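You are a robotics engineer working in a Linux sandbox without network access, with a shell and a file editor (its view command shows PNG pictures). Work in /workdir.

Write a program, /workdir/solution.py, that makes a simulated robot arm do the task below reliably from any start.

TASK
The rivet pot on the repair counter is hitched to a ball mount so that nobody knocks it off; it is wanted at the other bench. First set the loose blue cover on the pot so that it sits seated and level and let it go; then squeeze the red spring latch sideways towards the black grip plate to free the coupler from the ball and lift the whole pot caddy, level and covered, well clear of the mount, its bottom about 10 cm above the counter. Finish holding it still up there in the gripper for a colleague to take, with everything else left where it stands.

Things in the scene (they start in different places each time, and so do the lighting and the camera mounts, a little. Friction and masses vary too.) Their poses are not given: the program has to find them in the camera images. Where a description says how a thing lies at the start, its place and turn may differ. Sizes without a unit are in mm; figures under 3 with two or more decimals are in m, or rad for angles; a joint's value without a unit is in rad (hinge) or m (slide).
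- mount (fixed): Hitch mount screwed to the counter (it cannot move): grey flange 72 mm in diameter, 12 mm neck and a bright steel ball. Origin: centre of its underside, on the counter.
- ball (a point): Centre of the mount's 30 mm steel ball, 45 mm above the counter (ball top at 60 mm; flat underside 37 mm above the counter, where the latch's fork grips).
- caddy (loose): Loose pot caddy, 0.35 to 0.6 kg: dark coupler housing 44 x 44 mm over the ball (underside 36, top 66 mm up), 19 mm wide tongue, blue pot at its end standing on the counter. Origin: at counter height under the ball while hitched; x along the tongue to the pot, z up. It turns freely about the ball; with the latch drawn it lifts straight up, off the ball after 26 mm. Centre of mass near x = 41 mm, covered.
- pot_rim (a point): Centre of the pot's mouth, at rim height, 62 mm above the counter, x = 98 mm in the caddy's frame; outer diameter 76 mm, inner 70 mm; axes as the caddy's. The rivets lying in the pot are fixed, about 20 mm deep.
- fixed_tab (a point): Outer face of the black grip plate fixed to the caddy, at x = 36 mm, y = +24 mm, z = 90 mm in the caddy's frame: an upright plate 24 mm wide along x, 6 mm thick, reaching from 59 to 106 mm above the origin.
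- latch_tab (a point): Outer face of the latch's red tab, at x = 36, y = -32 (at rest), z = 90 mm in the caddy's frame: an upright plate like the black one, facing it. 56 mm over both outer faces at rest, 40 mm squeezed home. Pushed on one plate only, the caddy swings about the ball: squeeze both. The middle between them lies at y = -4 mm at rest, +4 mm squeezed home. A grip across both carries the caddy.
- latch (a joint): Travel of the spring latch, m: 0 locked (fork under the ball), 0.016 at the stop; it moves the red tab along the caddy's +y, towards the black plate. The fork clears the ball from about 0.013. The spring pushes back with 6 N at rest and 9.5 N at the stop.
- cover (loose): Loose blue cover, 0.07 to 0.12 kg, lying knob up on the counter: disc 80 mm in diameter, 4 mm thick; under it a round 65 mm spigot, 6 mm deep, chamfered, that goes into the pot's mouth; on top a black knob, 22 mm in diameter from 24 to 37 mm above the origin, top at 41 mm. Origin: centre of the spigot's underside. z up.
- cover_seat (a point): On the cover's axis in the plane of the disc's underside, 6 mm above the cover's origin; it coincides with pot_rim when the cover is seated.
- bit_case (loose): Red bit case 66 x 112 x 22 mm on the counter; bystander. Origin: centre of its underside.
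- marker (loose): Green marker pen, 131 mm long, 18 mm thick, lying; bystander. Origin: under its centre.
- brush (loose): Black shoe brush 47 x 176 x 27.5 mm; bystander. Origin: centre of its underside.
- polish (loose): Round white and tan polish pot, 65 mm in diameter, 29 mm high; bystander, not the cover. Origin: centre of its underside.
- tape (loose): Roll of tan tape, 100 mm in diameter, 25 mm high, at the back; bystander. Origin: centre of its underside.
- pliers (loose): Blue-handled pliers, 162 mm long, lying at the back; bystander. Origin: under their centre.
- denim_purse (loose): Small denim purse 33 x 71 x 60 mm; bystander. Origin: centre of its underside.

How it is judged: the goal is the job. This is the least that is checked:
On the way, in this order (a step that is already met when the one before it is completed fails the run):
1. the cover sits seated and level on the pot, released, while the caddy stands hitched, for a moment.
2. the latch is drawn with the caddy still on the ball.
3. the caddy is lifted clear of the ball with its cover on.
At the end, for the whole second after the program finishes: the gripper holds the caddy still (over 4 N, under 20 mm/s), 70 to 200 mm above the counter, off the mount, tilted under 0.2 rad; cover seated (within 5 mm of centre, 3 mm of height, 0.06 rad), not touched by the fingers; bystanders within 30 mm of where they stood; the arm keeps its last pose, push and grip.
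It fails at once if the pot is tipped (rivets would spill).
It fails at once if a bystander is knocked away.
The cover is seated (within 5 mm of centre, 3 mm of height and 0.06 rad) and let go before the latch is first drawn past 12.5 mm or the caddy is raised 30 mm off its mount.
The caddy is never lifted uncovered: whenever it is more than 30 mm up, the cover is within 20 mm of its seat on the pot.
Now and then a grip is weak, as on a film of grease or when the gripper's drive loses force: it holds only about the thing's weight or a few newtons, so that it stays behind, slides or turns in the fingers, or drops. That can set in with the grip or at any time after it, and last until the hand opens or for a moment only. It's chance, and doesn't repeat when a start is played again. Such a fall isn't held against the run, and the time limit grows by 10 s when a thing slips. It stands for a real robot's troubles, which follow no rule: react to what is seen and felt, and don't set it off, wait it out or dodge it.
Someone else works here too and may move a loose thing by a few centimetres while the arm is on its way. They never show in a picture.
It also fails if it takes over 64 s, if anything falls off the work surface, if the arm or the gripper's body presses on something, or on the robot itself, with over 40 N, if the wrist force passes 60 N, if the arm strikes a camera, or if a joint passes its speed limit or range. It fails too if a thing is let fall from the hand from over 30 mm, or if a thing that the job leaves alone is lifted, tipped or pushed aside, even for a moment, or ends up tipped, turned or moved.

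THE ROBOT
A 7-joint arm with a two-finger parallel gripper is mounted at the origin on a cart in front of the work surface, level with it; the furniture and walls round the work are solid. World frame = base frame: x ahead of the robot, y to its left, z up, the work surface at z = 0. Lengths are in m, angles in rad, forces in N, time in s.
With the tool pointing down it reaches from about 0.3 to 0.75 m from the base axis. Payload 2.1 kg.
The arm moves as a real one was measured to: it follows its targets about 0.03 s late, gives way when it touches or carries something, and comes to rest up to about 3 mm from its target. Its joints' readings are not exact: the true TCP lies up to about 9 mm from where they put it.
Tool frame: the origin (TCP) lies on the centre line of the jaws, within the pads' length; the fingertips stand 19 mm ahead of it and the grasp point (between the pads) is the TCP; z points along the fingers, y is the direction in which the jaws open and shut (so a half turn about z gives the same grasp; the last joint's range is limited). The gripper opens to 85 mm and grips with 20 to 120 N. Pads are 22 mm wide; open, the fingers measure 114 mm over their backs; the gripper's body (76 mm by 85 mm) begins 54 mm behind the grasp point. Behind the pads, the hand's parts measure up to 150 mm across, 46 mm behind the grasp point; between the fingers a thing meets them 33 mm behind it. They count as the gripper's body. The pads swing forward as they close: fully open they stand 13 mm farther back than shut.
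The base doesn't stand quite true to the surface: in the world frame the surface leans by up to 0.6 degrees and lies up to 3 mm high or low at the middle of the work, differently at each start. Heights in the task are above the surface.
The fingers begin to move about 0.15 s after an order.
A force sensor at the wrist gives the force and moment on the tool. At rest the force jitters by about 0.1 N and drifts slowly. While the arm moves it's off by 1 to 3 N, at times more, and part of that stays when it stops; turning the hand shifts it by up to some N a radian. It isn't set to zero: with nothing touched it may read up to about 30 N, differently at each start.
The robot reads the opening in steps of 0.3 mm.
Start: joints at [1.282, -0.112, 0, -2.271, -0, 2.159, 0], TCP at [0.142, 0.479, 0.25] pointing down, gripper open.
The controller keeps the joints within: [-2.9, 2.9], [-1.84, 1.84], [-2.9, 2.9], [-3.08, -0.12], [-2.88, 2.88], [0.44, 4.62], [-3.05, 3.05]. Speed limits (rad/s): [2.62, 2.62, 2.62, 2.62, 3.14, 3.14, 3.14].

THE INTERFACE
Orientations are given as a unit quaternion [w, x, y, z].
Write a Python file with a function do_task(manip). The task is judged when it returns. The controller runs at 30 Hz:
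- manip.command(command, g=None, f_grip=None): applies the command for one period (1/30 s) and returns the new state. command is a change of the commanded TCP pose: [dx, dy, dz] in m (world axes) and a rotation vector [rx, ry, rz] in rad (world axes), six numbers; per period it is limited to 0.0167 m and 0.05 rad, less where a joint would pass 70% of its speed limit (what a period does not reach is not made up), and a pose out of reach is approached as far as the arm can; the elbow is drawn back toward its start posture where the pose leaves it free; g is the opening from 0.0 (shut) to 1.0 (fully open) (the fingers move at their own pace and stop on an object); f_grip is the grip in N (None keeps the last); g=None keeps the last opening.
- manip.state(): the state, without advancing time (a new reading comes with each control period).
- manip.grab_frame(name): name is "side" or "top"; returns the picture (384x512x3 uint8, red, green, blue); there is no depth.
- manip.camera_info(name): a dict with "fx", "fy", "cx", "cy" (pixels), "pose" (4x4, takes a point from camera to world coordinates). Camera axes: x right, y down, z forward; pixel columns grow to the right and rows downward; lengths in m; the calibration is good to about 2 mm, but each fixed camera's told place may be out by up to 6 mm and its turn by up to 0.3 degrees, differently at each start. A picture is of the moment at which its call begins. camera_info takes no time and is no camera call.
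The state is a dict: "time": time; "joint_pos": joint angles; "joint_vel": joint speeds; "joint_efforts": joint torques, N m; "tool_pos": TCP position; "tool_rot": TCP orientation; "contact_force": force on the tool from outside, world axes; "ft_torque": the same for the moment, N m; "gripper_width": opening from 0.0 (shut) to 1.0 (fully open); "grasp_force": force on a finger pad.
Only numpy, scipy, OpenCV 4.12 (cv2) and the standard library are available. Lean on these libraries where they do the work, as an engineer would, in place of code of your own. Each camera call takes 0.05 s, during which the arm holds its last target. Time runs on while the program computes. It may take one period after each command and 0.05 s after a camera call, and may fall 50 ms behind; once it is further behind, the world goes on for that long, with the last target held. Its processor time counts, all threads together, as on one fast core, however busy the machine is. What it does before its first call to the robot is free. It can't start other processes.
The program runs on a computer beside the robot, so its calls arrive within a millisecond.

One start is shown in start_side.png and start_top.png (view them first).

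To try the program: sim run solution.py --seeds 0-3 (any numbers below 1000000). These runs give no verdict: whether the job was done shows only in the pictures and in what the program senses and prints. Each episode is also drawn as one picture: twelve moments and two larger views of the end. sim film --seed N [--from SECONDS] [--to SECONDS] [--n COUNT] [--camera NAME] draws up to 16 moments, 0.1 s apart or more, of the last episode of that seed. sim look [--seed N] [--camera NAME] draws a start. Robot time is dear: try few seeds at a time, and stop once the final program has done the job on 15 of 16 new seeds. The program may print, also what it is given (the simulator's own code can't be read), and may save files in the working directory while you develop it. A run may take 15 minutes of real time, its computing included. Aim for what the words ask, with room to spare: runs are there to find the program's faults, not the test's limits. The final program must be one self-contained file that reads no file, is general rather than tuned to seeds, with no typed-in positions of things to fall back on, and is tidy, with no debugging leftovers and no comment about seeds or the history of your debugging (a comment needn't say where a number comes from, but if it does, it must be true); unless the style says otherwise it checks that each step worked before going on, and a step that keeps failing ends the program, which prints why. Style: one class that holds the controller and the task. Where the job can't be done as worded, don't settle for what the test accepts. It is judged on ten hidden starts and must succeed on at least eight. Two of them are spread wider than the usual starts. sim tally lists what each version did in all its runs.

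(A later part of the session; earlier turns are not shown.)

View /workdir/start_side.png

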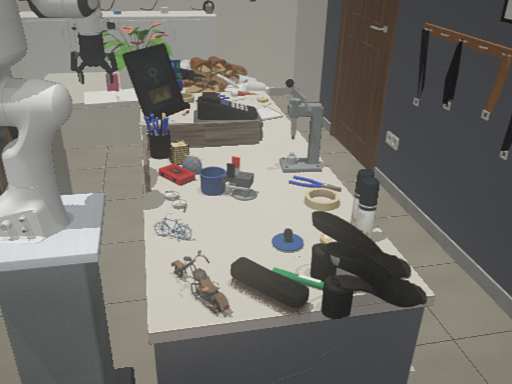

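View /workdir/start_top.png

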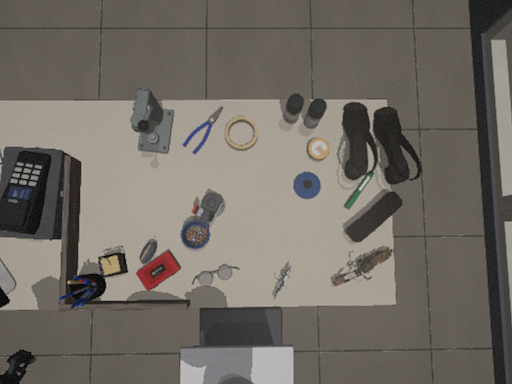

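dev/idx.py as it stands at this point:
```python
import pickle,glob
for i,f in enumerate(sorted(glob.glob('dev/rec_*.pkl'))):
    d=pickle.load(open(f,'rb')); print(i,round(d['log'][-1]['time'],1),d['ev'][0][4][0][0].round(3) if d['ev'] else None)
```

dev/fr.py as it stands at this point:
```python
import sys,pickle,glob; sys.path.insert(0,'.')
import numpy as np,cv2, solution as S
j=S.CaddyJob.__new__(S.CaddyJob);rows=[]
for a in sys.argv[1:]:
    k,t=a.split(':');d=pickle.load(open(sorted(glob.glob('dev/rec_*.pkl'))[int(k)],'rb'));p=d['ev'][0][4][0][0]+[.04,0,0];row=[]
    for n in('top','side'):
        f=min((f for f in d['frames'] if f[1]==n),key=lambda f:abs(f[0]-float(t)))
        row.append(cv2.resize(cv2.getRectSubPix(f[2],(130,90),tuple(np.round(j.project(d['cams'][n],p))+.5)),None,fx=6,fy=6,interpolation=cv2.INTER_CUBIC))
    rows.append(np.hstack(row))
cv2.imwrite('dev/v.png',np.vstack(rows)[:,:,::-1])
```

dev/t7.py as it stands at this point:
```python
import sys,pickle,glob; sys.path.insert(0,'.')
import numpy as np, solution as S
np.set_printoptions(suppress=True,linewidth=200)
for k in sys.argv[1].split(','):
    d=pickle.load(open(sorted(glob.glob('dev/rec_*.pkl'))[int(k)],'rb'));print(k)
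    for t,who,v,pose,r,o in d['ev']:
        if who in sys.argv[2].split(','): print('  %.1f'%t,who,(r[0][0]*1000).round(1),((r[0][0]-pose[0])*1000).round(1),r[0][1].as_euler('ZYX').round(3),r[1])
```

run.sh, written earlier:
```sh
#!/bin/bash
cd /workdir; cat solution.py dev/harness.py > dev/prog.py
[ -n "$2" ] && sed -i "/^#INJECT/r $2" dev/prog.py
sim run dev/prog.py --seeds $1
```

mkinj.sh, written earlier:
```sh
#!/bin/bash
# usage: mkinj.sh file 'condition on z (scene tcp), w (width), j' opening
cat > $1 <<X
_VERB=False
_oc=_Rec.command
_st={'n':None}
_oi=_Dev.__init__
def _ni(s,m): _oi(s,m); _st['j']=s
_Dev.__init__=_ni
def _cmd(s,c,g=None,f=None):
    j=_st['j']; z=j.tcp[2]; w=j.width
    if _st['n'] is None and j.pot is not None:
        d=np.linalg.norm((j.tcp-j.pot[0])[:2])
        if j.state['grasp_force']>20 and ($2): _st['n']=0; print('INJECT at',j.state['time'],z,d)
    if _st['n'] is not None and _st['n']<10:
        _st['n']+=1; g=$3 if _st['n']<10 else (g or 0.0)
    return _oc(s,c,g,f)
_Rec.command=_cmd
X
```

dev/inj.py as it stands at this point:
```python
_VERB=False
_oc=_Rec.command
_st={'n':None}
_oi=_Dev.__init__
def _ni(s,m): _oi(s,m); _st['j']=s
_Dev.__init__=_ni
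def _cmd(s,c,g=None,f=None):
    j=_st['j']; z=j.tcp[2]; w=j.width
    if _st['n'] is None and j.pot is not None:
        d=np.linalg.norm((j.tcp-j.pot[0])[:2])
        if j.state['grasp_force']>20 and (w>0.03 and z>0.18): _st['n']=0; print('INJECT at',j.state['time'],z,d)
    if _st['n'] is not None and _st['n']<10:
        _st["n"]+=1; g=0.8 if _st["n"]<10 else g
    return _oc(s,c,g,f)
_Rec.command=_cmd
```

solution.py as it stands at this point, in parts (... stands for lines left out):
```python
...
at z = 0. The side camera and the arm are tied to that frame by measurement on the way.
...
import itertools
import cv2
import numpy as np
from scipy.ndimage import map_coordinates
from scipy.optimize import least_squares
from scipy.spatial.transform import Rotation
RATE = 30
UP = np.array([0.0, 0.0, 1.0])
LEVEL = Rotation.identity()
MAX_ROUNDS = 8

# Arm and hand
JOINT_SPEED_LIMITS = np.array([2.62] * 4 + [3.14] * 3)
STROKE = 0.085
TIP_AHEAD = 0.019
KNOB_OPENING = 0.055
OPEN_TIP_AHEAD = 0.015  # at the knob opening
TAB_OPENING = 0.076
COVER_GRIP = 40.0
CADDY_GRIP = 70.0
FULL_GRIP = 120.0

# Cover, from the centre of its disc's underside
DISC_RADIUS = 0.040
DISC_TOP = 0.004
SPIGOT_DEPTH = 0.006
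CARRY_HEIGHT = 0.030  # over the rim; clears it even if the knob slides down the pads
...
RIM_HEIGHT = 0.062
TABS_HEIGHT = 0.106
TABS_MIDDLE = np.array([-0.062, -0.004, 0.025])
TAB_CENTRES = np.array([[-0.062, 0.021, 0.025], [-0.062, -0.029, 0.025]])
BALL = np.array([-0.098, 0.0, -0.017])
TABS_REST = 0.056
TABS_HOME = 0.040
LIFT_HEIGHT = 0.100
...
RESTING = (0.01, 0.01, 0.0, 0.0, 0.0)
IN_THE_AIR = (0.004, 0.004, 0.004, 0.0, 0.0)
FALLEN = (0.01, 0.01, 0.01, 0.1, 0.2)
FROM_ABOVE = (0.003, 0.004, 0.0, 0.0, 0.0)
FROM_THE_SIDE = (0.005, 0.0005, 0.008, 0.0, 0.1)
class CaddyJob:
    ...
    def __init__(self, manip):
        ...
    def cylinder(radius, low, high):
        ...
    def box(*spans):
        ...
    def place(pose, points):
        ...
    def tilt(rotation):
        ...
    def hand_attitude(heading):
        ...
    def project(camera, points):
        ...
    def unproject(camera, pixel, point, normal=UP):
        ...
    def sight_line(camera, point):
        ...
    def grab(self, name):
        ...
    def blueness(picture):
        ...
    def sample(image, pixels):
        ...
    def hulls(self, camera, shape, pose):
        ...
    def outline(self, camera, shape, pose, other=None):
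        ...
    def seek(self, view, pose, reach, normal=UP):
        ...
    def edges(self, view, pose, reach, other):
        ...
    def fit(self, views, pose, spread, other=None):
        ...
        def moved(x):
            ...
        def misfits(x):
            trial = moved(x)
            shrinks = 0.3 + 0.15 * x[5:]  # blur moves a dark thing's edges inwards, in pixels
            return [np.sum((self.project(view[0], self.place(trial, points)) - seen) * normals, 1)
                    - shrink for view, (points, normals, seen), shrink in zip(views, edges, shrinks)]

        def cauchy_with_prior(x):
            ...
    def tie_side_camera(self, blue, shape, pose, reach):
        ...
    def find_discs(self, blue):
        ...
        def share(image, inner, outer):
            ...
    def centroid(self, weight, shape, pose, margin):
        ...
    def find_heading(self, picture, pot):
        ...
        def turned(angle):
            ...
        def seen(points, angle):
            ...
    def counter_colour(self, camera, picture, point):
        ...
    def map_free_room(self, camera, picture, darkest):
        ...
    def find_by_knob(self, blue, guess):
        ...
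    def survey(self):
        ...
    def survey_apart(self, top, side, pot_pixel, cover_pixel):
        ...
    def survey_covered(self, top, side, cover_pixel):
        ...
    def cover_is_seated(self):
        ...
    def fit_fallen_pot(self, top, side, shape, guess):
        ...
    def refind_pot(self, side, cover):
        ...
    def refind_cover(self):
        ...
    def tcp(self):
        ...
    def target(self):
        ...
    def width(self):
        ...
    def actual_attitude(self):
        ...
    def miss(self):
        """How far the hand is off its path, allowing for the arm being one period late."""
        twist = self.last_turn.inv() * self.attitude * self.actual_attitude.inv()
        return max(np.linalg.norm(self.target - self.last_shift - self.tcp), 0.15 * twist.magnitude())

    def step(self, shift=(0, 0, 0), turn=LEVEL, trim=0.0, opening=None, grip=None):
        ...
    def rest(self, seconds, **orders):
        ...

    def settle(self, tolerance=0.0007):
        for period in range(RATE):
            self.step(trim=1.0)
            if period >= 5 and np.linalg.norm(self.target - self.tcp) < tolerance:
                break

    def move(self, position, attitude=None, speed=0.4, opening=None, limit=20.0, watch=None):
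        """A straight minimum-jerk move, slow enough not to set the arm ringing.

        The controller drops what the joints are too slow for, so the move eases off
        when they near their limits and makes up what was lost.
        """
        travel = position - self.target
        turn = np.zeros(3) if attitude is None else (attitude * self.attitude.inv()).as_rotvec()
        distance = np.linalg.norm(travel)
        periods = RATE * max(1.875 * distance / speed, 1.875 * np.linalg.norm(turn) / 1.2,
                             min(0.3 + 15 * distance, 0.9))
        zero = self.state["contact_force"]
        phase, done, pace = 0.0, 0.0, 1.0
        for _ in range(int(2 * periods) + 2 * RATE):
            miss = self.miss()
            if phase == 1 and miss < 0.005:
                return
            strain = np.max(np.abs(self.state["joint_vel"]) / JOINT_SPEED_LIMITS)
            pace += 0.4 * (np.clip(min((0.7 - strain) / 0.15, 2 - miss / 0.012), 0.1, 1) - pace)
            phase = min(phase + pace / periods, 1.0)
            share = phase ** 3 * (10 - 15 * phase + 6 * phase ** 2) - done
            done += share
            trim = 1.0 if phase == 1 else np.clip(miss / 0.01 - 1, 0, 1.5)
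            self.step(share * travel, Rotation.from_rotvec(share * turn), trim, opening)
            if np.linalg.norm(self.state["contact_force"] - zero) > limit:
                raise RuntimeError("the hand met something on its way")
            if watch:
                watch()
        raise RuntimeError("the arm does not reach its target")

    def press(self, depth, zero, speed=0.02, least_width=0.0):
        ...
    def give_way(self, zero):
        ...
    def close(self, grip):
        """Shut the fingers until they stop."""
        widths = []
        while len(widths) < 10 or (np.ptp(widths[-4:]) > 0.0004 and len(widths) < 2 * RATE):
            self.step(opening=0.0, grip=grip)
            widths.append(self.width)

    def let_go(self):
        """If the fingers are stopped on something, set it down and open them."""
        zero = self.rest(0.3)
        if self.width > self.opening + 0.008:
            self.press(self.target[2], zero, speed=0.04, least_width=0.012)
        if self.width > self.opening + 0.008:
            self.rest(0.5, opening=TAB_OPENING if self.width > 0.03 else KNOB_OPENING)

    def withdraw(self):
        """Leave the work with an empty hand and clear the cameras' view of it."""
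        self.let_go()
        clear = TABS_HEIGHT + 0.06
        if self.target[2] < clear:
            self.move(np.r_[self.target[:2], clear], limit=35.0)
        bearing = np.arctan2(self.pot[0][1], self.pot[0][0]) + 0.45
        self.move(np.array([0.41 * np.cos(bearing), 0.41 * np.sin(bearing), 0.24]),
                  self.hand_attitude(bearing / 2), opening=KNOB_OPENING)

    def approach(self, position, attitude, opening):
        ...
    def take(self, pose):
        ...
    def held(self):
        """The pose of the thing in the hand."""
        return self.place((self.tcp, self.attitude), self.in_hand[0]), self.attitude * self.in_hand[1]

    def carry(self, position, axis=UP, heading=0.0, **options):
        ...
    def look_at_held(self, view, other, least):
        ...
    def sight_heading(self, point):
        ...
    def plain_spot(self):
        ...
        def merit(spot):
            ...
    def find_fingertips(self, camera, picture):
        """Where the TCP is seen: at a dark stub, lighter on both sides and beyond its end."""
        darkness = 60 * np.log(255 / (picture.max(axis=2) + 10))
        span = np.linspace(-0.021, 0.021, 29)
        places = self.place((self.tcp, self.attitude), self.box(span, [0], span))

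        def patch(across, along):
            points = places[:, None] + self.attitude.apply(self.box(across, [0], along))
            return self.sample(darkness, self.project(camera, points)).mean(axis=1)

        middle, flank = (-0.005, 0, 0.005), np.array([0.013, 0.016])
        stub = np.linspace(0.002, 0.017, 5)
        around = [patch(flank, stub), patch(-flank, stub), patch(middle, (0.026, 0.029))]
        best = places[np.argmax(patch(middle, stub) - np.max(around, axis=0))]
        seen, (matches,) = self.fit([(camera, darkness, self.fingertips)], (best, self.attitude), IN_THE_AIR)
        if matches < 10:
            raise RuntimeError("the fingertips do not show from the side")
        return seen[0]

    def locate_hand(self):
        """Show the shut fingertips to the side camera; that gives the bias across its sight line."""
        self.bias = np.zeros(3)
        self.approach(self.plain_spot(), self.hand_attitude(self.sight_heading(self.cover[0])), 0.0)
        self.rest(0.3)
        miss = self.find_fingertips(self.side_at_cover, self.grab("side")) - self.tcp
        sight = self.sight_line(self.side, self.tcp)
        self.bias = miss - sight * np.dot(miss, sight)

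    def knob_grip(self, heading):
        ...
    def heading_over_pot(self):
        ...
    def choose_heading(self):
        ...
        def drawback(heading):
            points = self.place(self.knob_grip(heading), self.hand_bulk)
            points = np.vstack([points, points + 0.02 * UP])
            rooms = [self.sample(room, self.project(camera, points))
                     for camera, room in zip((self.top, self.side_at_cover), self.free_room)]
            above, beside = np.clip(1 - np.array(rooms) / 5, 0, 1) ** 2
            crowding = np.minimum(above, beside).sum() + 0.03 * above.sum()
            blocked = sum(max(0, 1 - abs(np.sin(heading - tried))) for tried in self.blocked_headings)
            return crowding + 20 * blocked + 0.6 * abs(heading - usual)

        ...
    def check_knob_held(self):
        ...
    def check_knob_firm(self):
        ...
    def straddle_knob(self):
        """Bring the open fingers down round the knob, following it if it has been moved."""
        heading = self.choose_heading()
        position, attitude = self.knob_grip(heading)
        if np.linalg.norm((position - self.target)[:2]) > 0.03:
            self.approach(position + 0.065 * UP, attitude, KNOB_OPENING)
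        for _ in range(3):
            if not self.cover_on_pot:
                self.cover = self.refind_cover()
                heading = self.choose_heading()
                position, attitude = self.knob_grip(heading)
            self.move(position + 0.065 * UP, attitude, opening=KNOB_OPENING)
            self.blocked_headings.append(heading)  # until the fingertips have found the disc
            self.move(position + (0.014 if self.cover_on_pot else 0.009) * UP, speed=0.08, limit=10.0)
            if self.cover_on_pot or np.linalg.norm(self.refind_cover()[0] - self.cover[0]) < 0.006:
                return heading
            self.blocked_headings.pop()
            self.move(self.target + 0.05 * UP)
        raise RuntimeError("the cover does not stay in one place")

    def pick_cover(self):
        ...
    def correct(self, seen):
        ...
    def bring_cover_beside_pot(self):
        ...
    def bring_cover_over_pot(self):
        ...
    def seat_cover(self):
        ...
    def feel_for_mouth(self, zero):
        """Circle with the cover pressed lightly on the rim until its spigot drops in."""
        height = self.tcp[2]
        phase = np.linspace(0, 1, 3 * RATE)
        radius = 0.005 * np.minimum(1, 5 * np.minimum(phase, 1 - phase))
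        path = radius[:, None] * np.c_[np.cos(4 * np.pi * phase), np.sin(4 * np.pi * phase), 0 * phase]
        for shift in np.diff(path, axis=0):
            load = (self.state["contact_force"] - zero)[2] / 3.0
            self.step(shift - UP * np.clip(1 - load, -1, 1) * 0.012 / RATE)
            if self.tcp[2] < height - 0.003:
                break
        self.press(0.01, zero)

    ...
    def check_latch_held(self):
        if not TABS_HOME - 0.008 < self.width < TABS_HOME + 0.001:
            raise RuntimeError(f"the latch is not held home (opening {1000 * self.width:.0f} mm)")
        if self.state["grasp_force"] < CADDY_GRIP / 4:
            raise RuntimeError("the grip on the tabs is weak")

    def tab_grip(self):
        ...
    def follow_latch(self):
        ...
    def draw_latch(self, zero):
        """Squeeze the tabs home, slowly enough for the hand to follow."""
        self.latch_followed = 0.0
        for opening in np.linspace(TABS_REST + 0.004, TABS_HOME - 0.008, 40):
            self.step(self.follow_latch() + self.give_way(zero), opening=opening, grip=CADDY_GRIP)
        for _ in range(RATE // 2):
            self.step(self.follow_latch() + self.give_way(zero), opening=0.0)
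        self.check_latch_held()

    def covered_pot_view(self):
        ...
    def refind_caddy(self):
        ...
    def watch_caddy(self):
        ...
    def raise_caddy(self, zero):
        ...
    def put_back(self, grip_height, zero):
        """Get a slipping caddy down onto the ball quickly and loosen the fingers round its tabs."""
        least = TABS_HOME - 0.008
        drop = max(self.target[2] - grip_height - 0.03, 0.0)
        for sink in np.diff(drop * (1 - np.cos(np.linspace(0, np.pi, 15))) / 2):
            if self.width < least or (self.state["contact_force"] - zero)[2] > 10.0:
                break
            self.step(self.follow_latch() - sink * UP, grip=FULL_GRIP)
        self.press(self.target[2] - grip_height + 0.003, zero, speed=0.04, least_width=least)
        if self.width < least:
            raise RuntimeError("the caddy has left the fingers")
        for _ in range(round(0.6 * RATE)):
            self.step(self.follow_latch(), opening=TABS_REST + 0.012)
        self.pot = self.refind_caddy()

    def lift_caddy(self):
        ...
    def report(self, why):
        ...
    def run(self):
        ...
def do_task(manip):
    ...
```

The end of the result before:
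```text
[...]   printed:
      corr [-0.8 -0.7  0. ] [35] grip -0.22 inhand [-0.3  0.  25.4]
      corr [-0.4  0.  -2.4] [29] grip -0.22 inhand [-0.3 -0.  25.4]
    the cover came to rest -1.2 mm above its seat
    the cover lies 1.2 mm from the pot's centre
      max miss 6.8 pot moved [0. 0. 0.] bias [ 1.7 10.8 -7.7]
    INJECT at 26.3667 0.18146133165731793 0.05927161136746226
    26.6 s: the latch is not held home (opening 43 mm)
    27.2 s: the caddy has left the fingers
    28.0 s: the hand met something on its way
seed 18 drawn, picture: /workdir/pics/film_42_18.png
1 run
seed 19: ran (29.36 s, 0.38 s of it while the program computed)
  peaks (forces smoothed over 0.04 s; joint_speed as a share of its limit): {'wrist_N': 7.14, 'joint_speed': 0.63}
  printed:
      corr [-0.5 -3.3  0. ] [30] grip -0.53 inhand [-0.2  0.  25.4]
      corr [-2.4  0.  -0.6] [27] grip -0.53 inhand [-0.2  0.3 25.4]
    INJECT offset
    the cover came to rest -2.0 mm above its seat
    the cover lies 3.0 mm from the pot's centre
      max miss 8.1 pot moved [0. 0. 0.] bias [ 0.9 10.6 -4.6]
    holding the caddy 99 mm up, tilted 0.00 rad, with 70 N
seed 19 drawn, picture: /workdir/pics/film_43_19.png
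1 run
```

```bash
cd /workdir; p=$(sim film --seed 18 --from 26.4 --to 28.65 --n 16 --camera side | sed 's/picture: //'); python3 -c "
import cv2,numpy as np
im=cv2.imread('$p');h,w=im.shape[0]//4,im.shape[1]//4
t=[cv2.resize(im[r*h+45:r*h+145,c*w+115:c*w+215],None,fx=4,fy=4,interpolation=cv2.INTER_CUBIC) for r in range(4) for c in range(4)]
cv2.imwrite('dev/v.png',np.vstack([np.hstack(t[i:i+4]) for i in range(0,16,4)]))"; python3 dev/idx.py | tail -5
```

View /workdir/dev/v.png

```text
25 25.9 [0.53  0.062 0.062]
26 26.4 [0.484 0.078 0.062]
27 40.2 [0.47  0.122 0.062]
28 38.6 [0.454 0.175 0.062]
29 28.0 [0.439 0.139 0.062]
```

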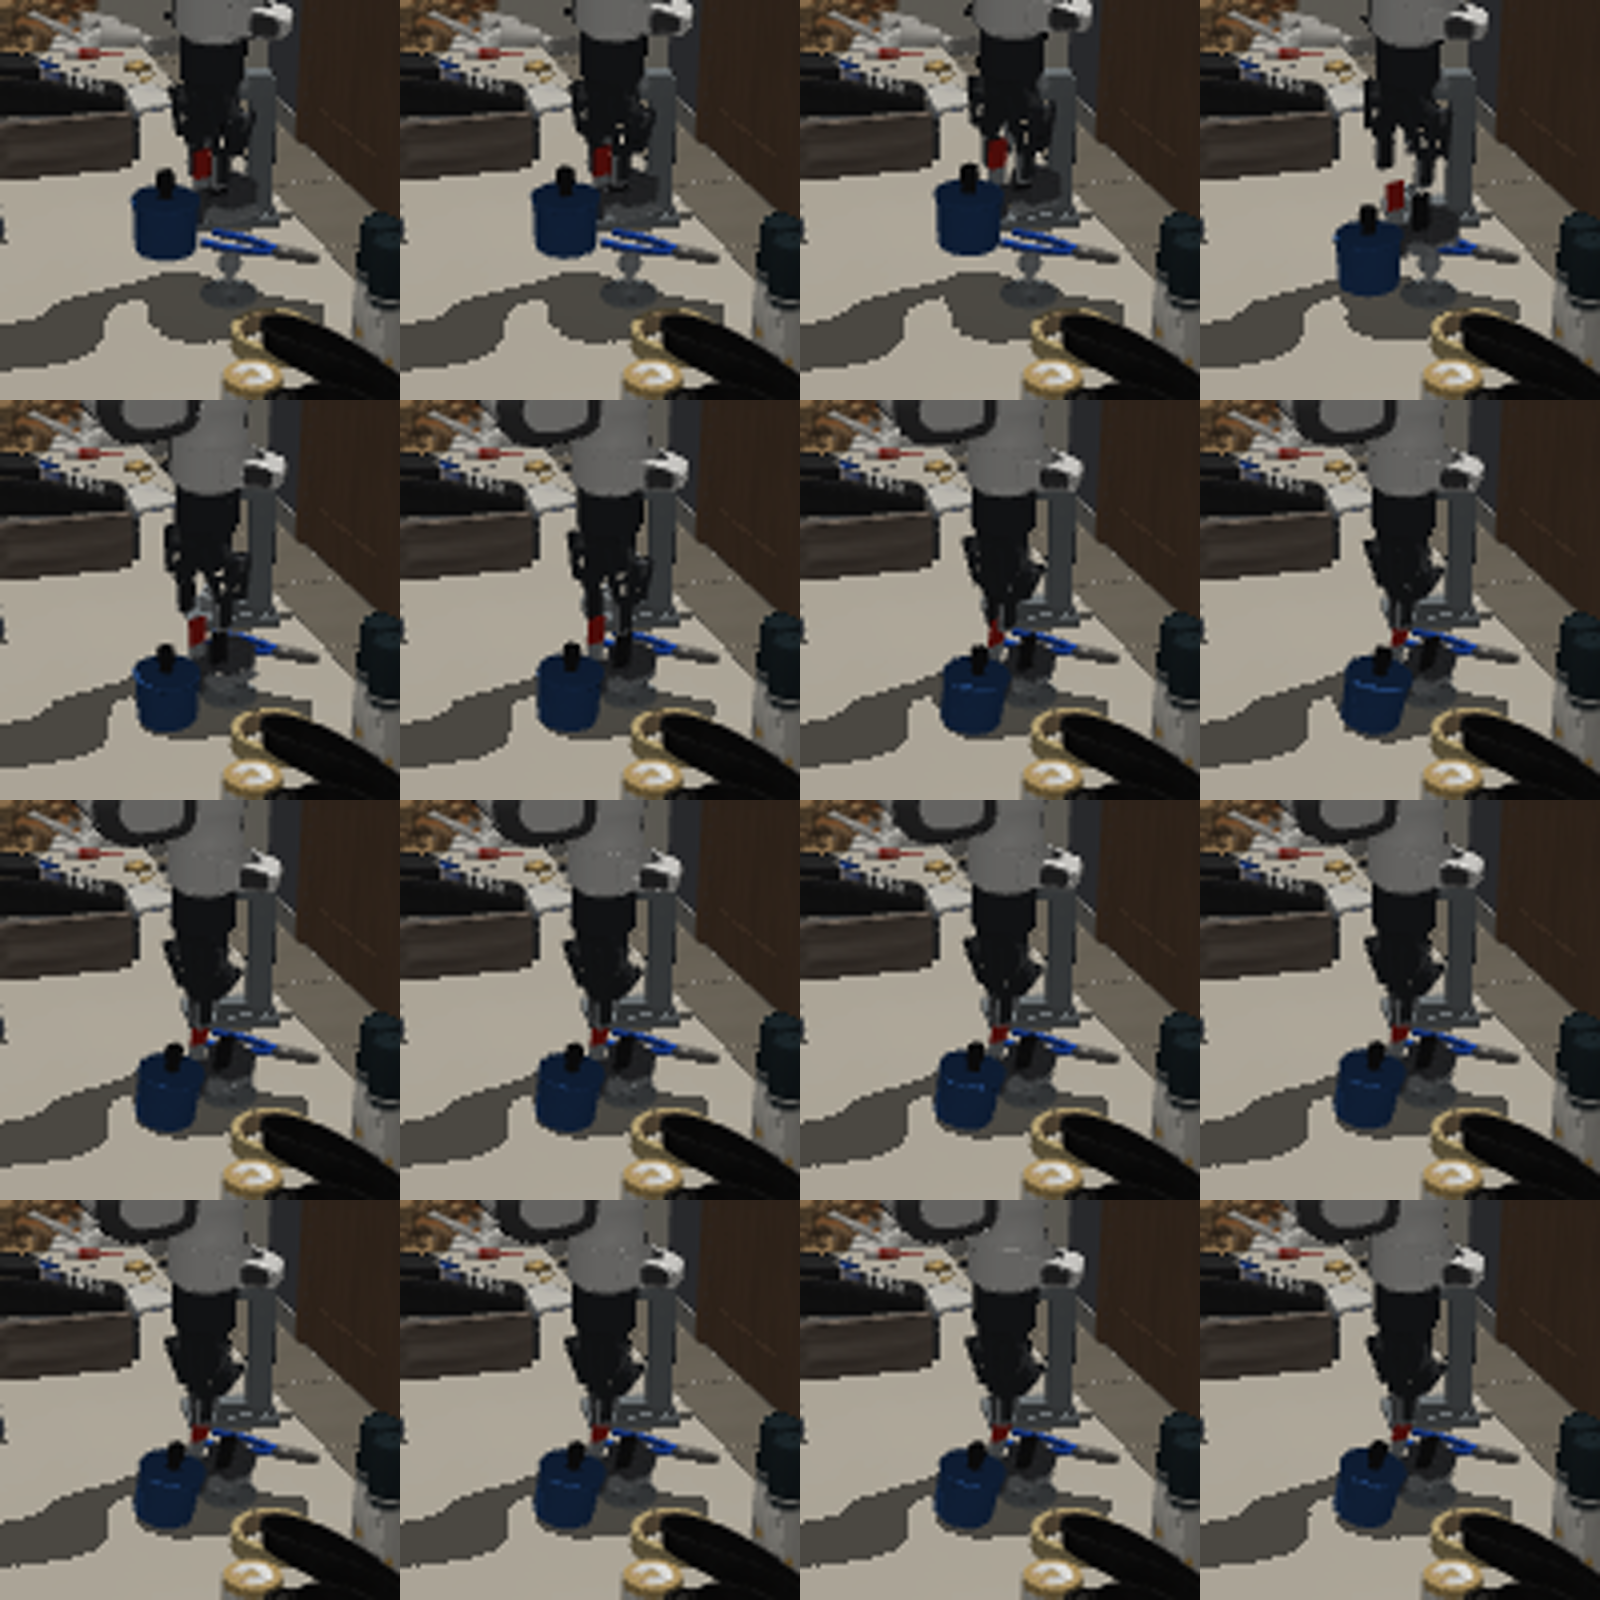

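```bash
cd /workdir; python3 - <<'E'
s=open('solution.py').read()
def rep(a,b):
    global s
    assert s.count(a)==1,(a,s.count(a)); s=s.replace(a,b)
rep("TAB_OPENING = 0.076\n","TAB_OPENING = 0.076\nTAB_SQUEEZE = 0.025  # not shut, so that fingers that lose the caddy cannot pinch one tab\nTABS_LOST = 0.032\n")
rep("np.linspace(TABS_REST + 0.004, TABS_HOME - 0.008, 40)","np.linspace(TABS_REST + 0.004, TAB_SQUEEZE, 50)")
rep("""        for _ in range(RATE // 2):
            self.step(self.follow_latch() + self.give_way(zero), opening=0.0)
""","""        for _ in range(RATE // 4):
            self.step(self.follow_latch() + self.give_way(zero))
""")
rep("TABS_HOME - 0.008 < self.width","TABS_LOST < self.width")
rep("        least = TABS_HOME - 0.008\n","")
rep("if self.width < least or","if self.width < TABS_LOST or")
rep("least_width=least)\n        if self.width < least:","least_width=TABS_LOST)\n        if self.width < TABS_LOST:")
rep("""        if self.width > self.opening + 0.008:
            self.press(self.target[2], zero, speed=0.04, least_width=0.012)
        if self.width > self.opening + 0.008:
""","""        if self.holding():
            self.press(self.target[2], zero, speed=0.04, least_width=max(self.width - 0.02, 0.012))
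        if self.holding():
""")
rep("""    def let_go(self):""","""    def holding(self):
        return self.width > self.opening + 0.003 or self.state["grasp_force"] > 8.0

    def let_go(self):""")
rep("self.move(np.r_[self.target[:2], clear], limit=35.0)","self.move(np.r_[self.target[:2], clear], speed=0.2)")
rep("""> limit:
""","""> limit:
                self.step(np.clip(self.tcp - self.target, -0.009, 0.009))  # unload the arm
""")
rep("opening=None, limit=20.0","opening=None, limit=15.0")
# long lines
rep("""                    - shrink for view, (points, normals, seen), shrink in zip(views, edges, shrinks)]""",
"""                    - shrink
                    for view, (points, normals, seen), shrink in zip(views, edges, shrinks)]""")
rep("""        return max(np.linalg.norm(self.target - self.last_shift - self.tcp), 0.15 * twist.magnitude())""",
"""        offset = self.target - self.last_shift - self.tcp
        return max(np.linalg.norm(offset), 0.15 * twist.magnitude())""")
rep("""        return self.place((self.tcp, self.attitude), self.in_hand[0]), self.attitude * self.in_hand[1]""",
"""        return self.tcp + self.attitude.apply(self.in_hand[0]), self.attitude * self.in_hand[1]""")
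rep("""        seen, (matches,) = self.fit([(camera, darkness, self.fingertips)], (best, self.attitude), IN_THE_AIR)""",
"""        view = (camera, darkness, self.fingertips)
        seen, (matches,) = self.fit([view], (best, self.attitude), IN_THE_AIR)""")
rep("Show the shut fingertips to the side camera; that gives the bias across its sight line.","Show the shut fingertips to the side camera, for the bias across its sight line.")
rep("""sum(max(0, 1 - abs(np.sin(heading - tried))) for tried in self.blocked_headings)""","""sum(1 - abs(np.sin(heading - tried)) for tried in self.blocked_headings)""")
rep("""            self.move(position + (0.014 if self.cover_on_pot else 0.009) * UP, speed=0.08, limit=10.0)""",
"""            margin = 0.014 if self.cover_on_pot else 0.009
            self.move(position + margin * UP, speed=0.08, limit=10.0)""")
rep("""        path = radius[:, None] * np.c_[np.cos(4 * np.pi * phase), np.sin(4 * np.pi * phase), 0 * phase]""",
"""        angle = 4 * np.pi * phase
        path = np.c_[radius * np.cos(angle), radius * np.sin(angle), np.zeros_like(phase)]""")
open('solution.py','w').write(s)
E
awk 'length>100{print FILENAME": "FNR": "length}' solution.py
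dev/mkinj.sh dev/inj.py 'w>0.03 and z>0.18' 0.8; dev/run.sh 18,21 dev/inj.py; dev/run.sh 22 dev/inj_drive.py
```

```text
seed 18: ran (39.88 s, 0.26 s of it while the program computed)
  peaks (forces smoothed over 0.04 s; joint_speed as a share of its limit): {'wrist_N': 18.84, 'joint_speed': 0.63}; upsets: ['cover was moved 35 mm at 2.2 s']
  printed:
      corr [-0.8 -0.7  0. ] [35] grip -0.22 inhand [-0.3  0.  25.4]
      corr [-0.4  0.  -2.4] [29] grip -0.22 inhand [-0.3 -0.  25.4]
    the cover came to rest -1.2 mm above its seat
    the cover lies 1.2 mm from the pot's centre
      max miss 6.8 pot moved [0. 0. 0.] bias [ 1.7 10.8 -7.7]
    INJECT at 26.5 0.18147672285055852 0.05927687067757986
    26.8 s: the latch is not held home (opening 43 mm)
    27.4 s: the caddy has left the fingers
    the cover lies 0.8 mm from the pot's centre
      max miss 8.0 pot moved [  4.  -11.7  -0.6] bias [ 1.7 10.8 -7.7]
    holding the caddy 100 mm up, tilted 0.02 rad, with 70 N
seed 21: ran (35.33 s, 0.6 s of it while the program computed)
  peaks (forces smoothed over 0.04 s; joint_speed as a share of its limit): {'wrist_N': 6.71, 'joint_speed': 0.62}
  printed:
      corr [-0.8 -1.   0. ] [33] grip -0.16 inhand [-0.   0.  25.5]
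      corr [-0.4  0.   0.5] [30] grip -0.16 inhand [-0.   0.  25.5]
    the cover came to rest -0.9 mm above its seat
    the cover lies 2.2 mm from the pot's centre
      max miss 9.1 pot moved [0. 0. 0.] bias [ 4.5  9.2 -6.1]
    INJECT at 26.1167 0.18160152220564238 0.05803544309200344
    26.4 s: the latch is not held home (opening 42 mm)
    27.0 s: the caddy has left the fingers
    29.5 s: the caddy is not to be seen standing upright
    30.3 s: the caddy is not to be seen standing upright
    31.1 s: the caddy is not to be seen standing upright
    31.9 s: the caddy is not to be seen standing upright
    32.9 s: the caddy is not to be seen standing upright
    33.6 s: the caddy is not to be seen standing upright
    giving up: the job is not done after 8 rounds
seed 18 drawn, picture: /workdir/pics/film_45_18.png
seed 21 drawn, picture: /workdir/pics/film_45_21.png
2 run
seed 22: ran (49.03 s, 0.23 s of it while the program computed)
  peaks (forces smoothed over 0.04 s; joint_speed as a share of its limit): {'wrist_N': 8.18, 'joint_speed': 0.63}
  printed:
    9.3 s: the grip on the knob is weak
      corr [-0.  -0.3  0. ] [33] grip -0.51 inhand [ 0.1  0.  25.3]
      corr [0.3 0.  1.4] [29] grip -0.51 inhand [ 0.1  0.  25.3]
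    the cover came to rest -0.2 mm above its seat
    the cover lies 1.2 mm from the pot's centre
      max miss 7.4 pot moved [0. 0. 0.] bias [-0.8  2.  -2. ]
    INJECT 38.7667
    39.0 s: the latch is not held home (opening 43 mm)
      max miss 11.0 pot moved [-4.3  0.   2.8] bias [-0.8  2.  -2. ]
    holding the caddy 101 mm up, tilted 0.02 rad, with 70 N
seed 22 drawn, picture: /workdir/pics/film_46_22.png
1 run
```

```bash
cd /workdir; p=$(sim film --seed 21 --from 26.3 --to 27.8 --n 16 --camera side | sed 's/picture: //'); python3 -c "
import cv2,numpy as np
im=cv2.imread('$p');h,w=im.shape[0]//4,im.shape[1]//4
t=[cv2.resize(im[r*h+45:r*h+145,c*w+85:c*w+185],None,fx=4,fy=4,interpolation=cv2.INTER_CUBIC) for r in range(4) for c in range(4)]
cv2.imwrite('dev/v.png',np.vstack([np.hstack(t[i:i+4]) for i in range(0,16,4)]))"; python3 dev/idx.py | tail -3
```

View /workdir/dev/v.png

```text
30 34.0 [0.439 0.095 0.062]
31 38.5 [ 0.608 -0.026  0.062]
32 47.7 [0.532 0.149 0.062]
```

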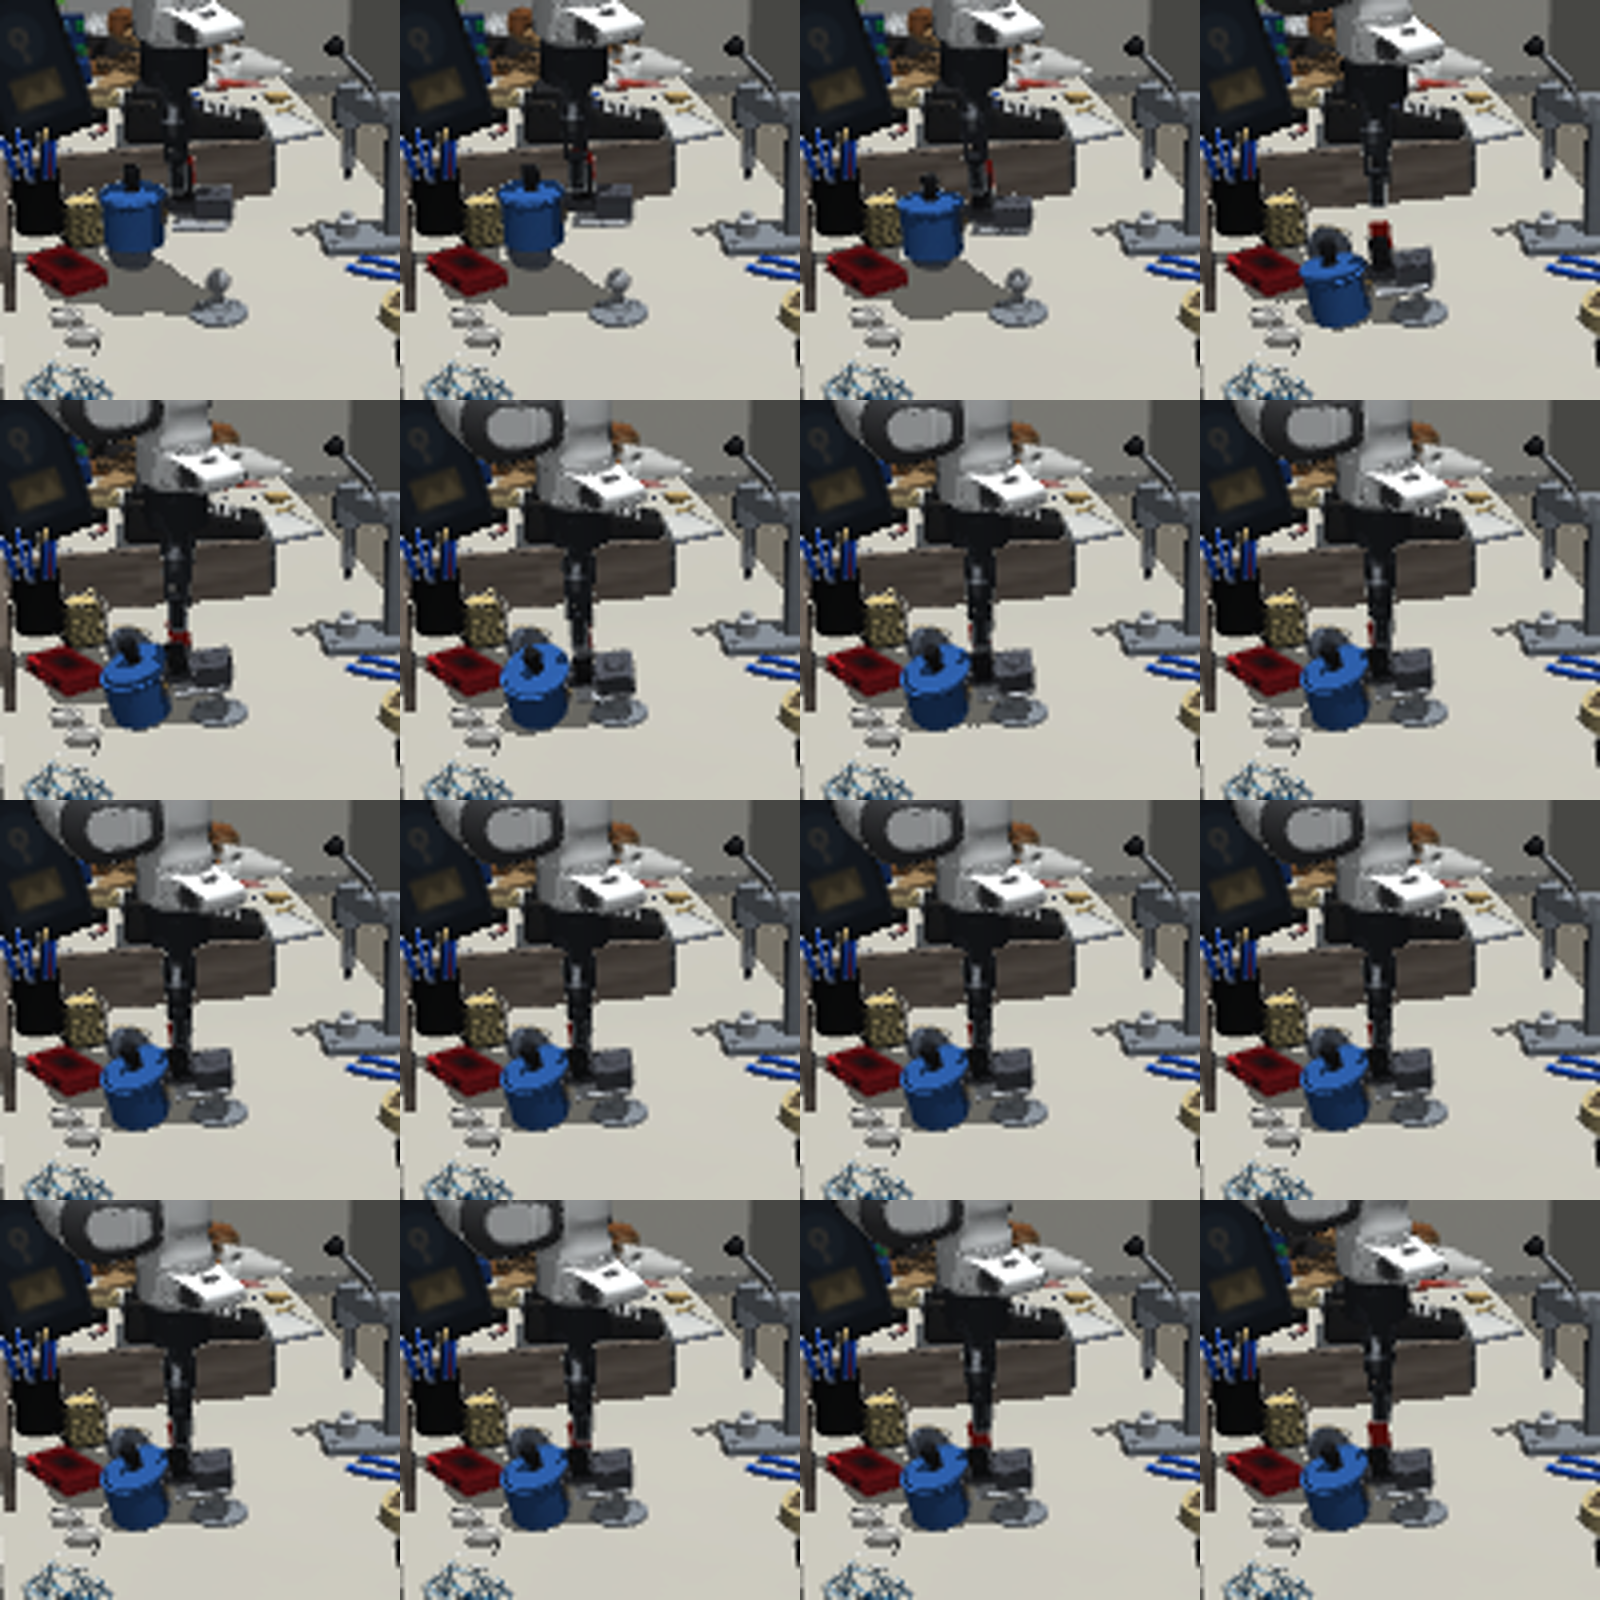

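```bash
cd /workdir; python3 dev/fr.py 30:29.5; python3 dev/t7.py 30 fit_fallen_pot | head -5
```

View /workdir/dev/v.png

```text
30
  29.5 fit_fallen_pot [449.2 -11.4  59.3] [-1.4  1.  -2.7] [-0.015 -0.114  0.266] [22, 43]
  29.5 fit_fallen_pot [447.7 -11.1  66.4] [-2.8  1.3 -0.6] [ 0.001 -0.152  0.028] [20, 41]
  29.5 fit_fallen_pot [450.5 -14.   69.5] [-0.  -1.6 -2.5] [ 0.001  0.262 -0.023] [29, 23]
  30.3 fit_fallen_pot [450.7 -14.8  69.2] [ 0.1 -2.4  7.2] [-0.002 -0.115  0.028] [29, 47]
```

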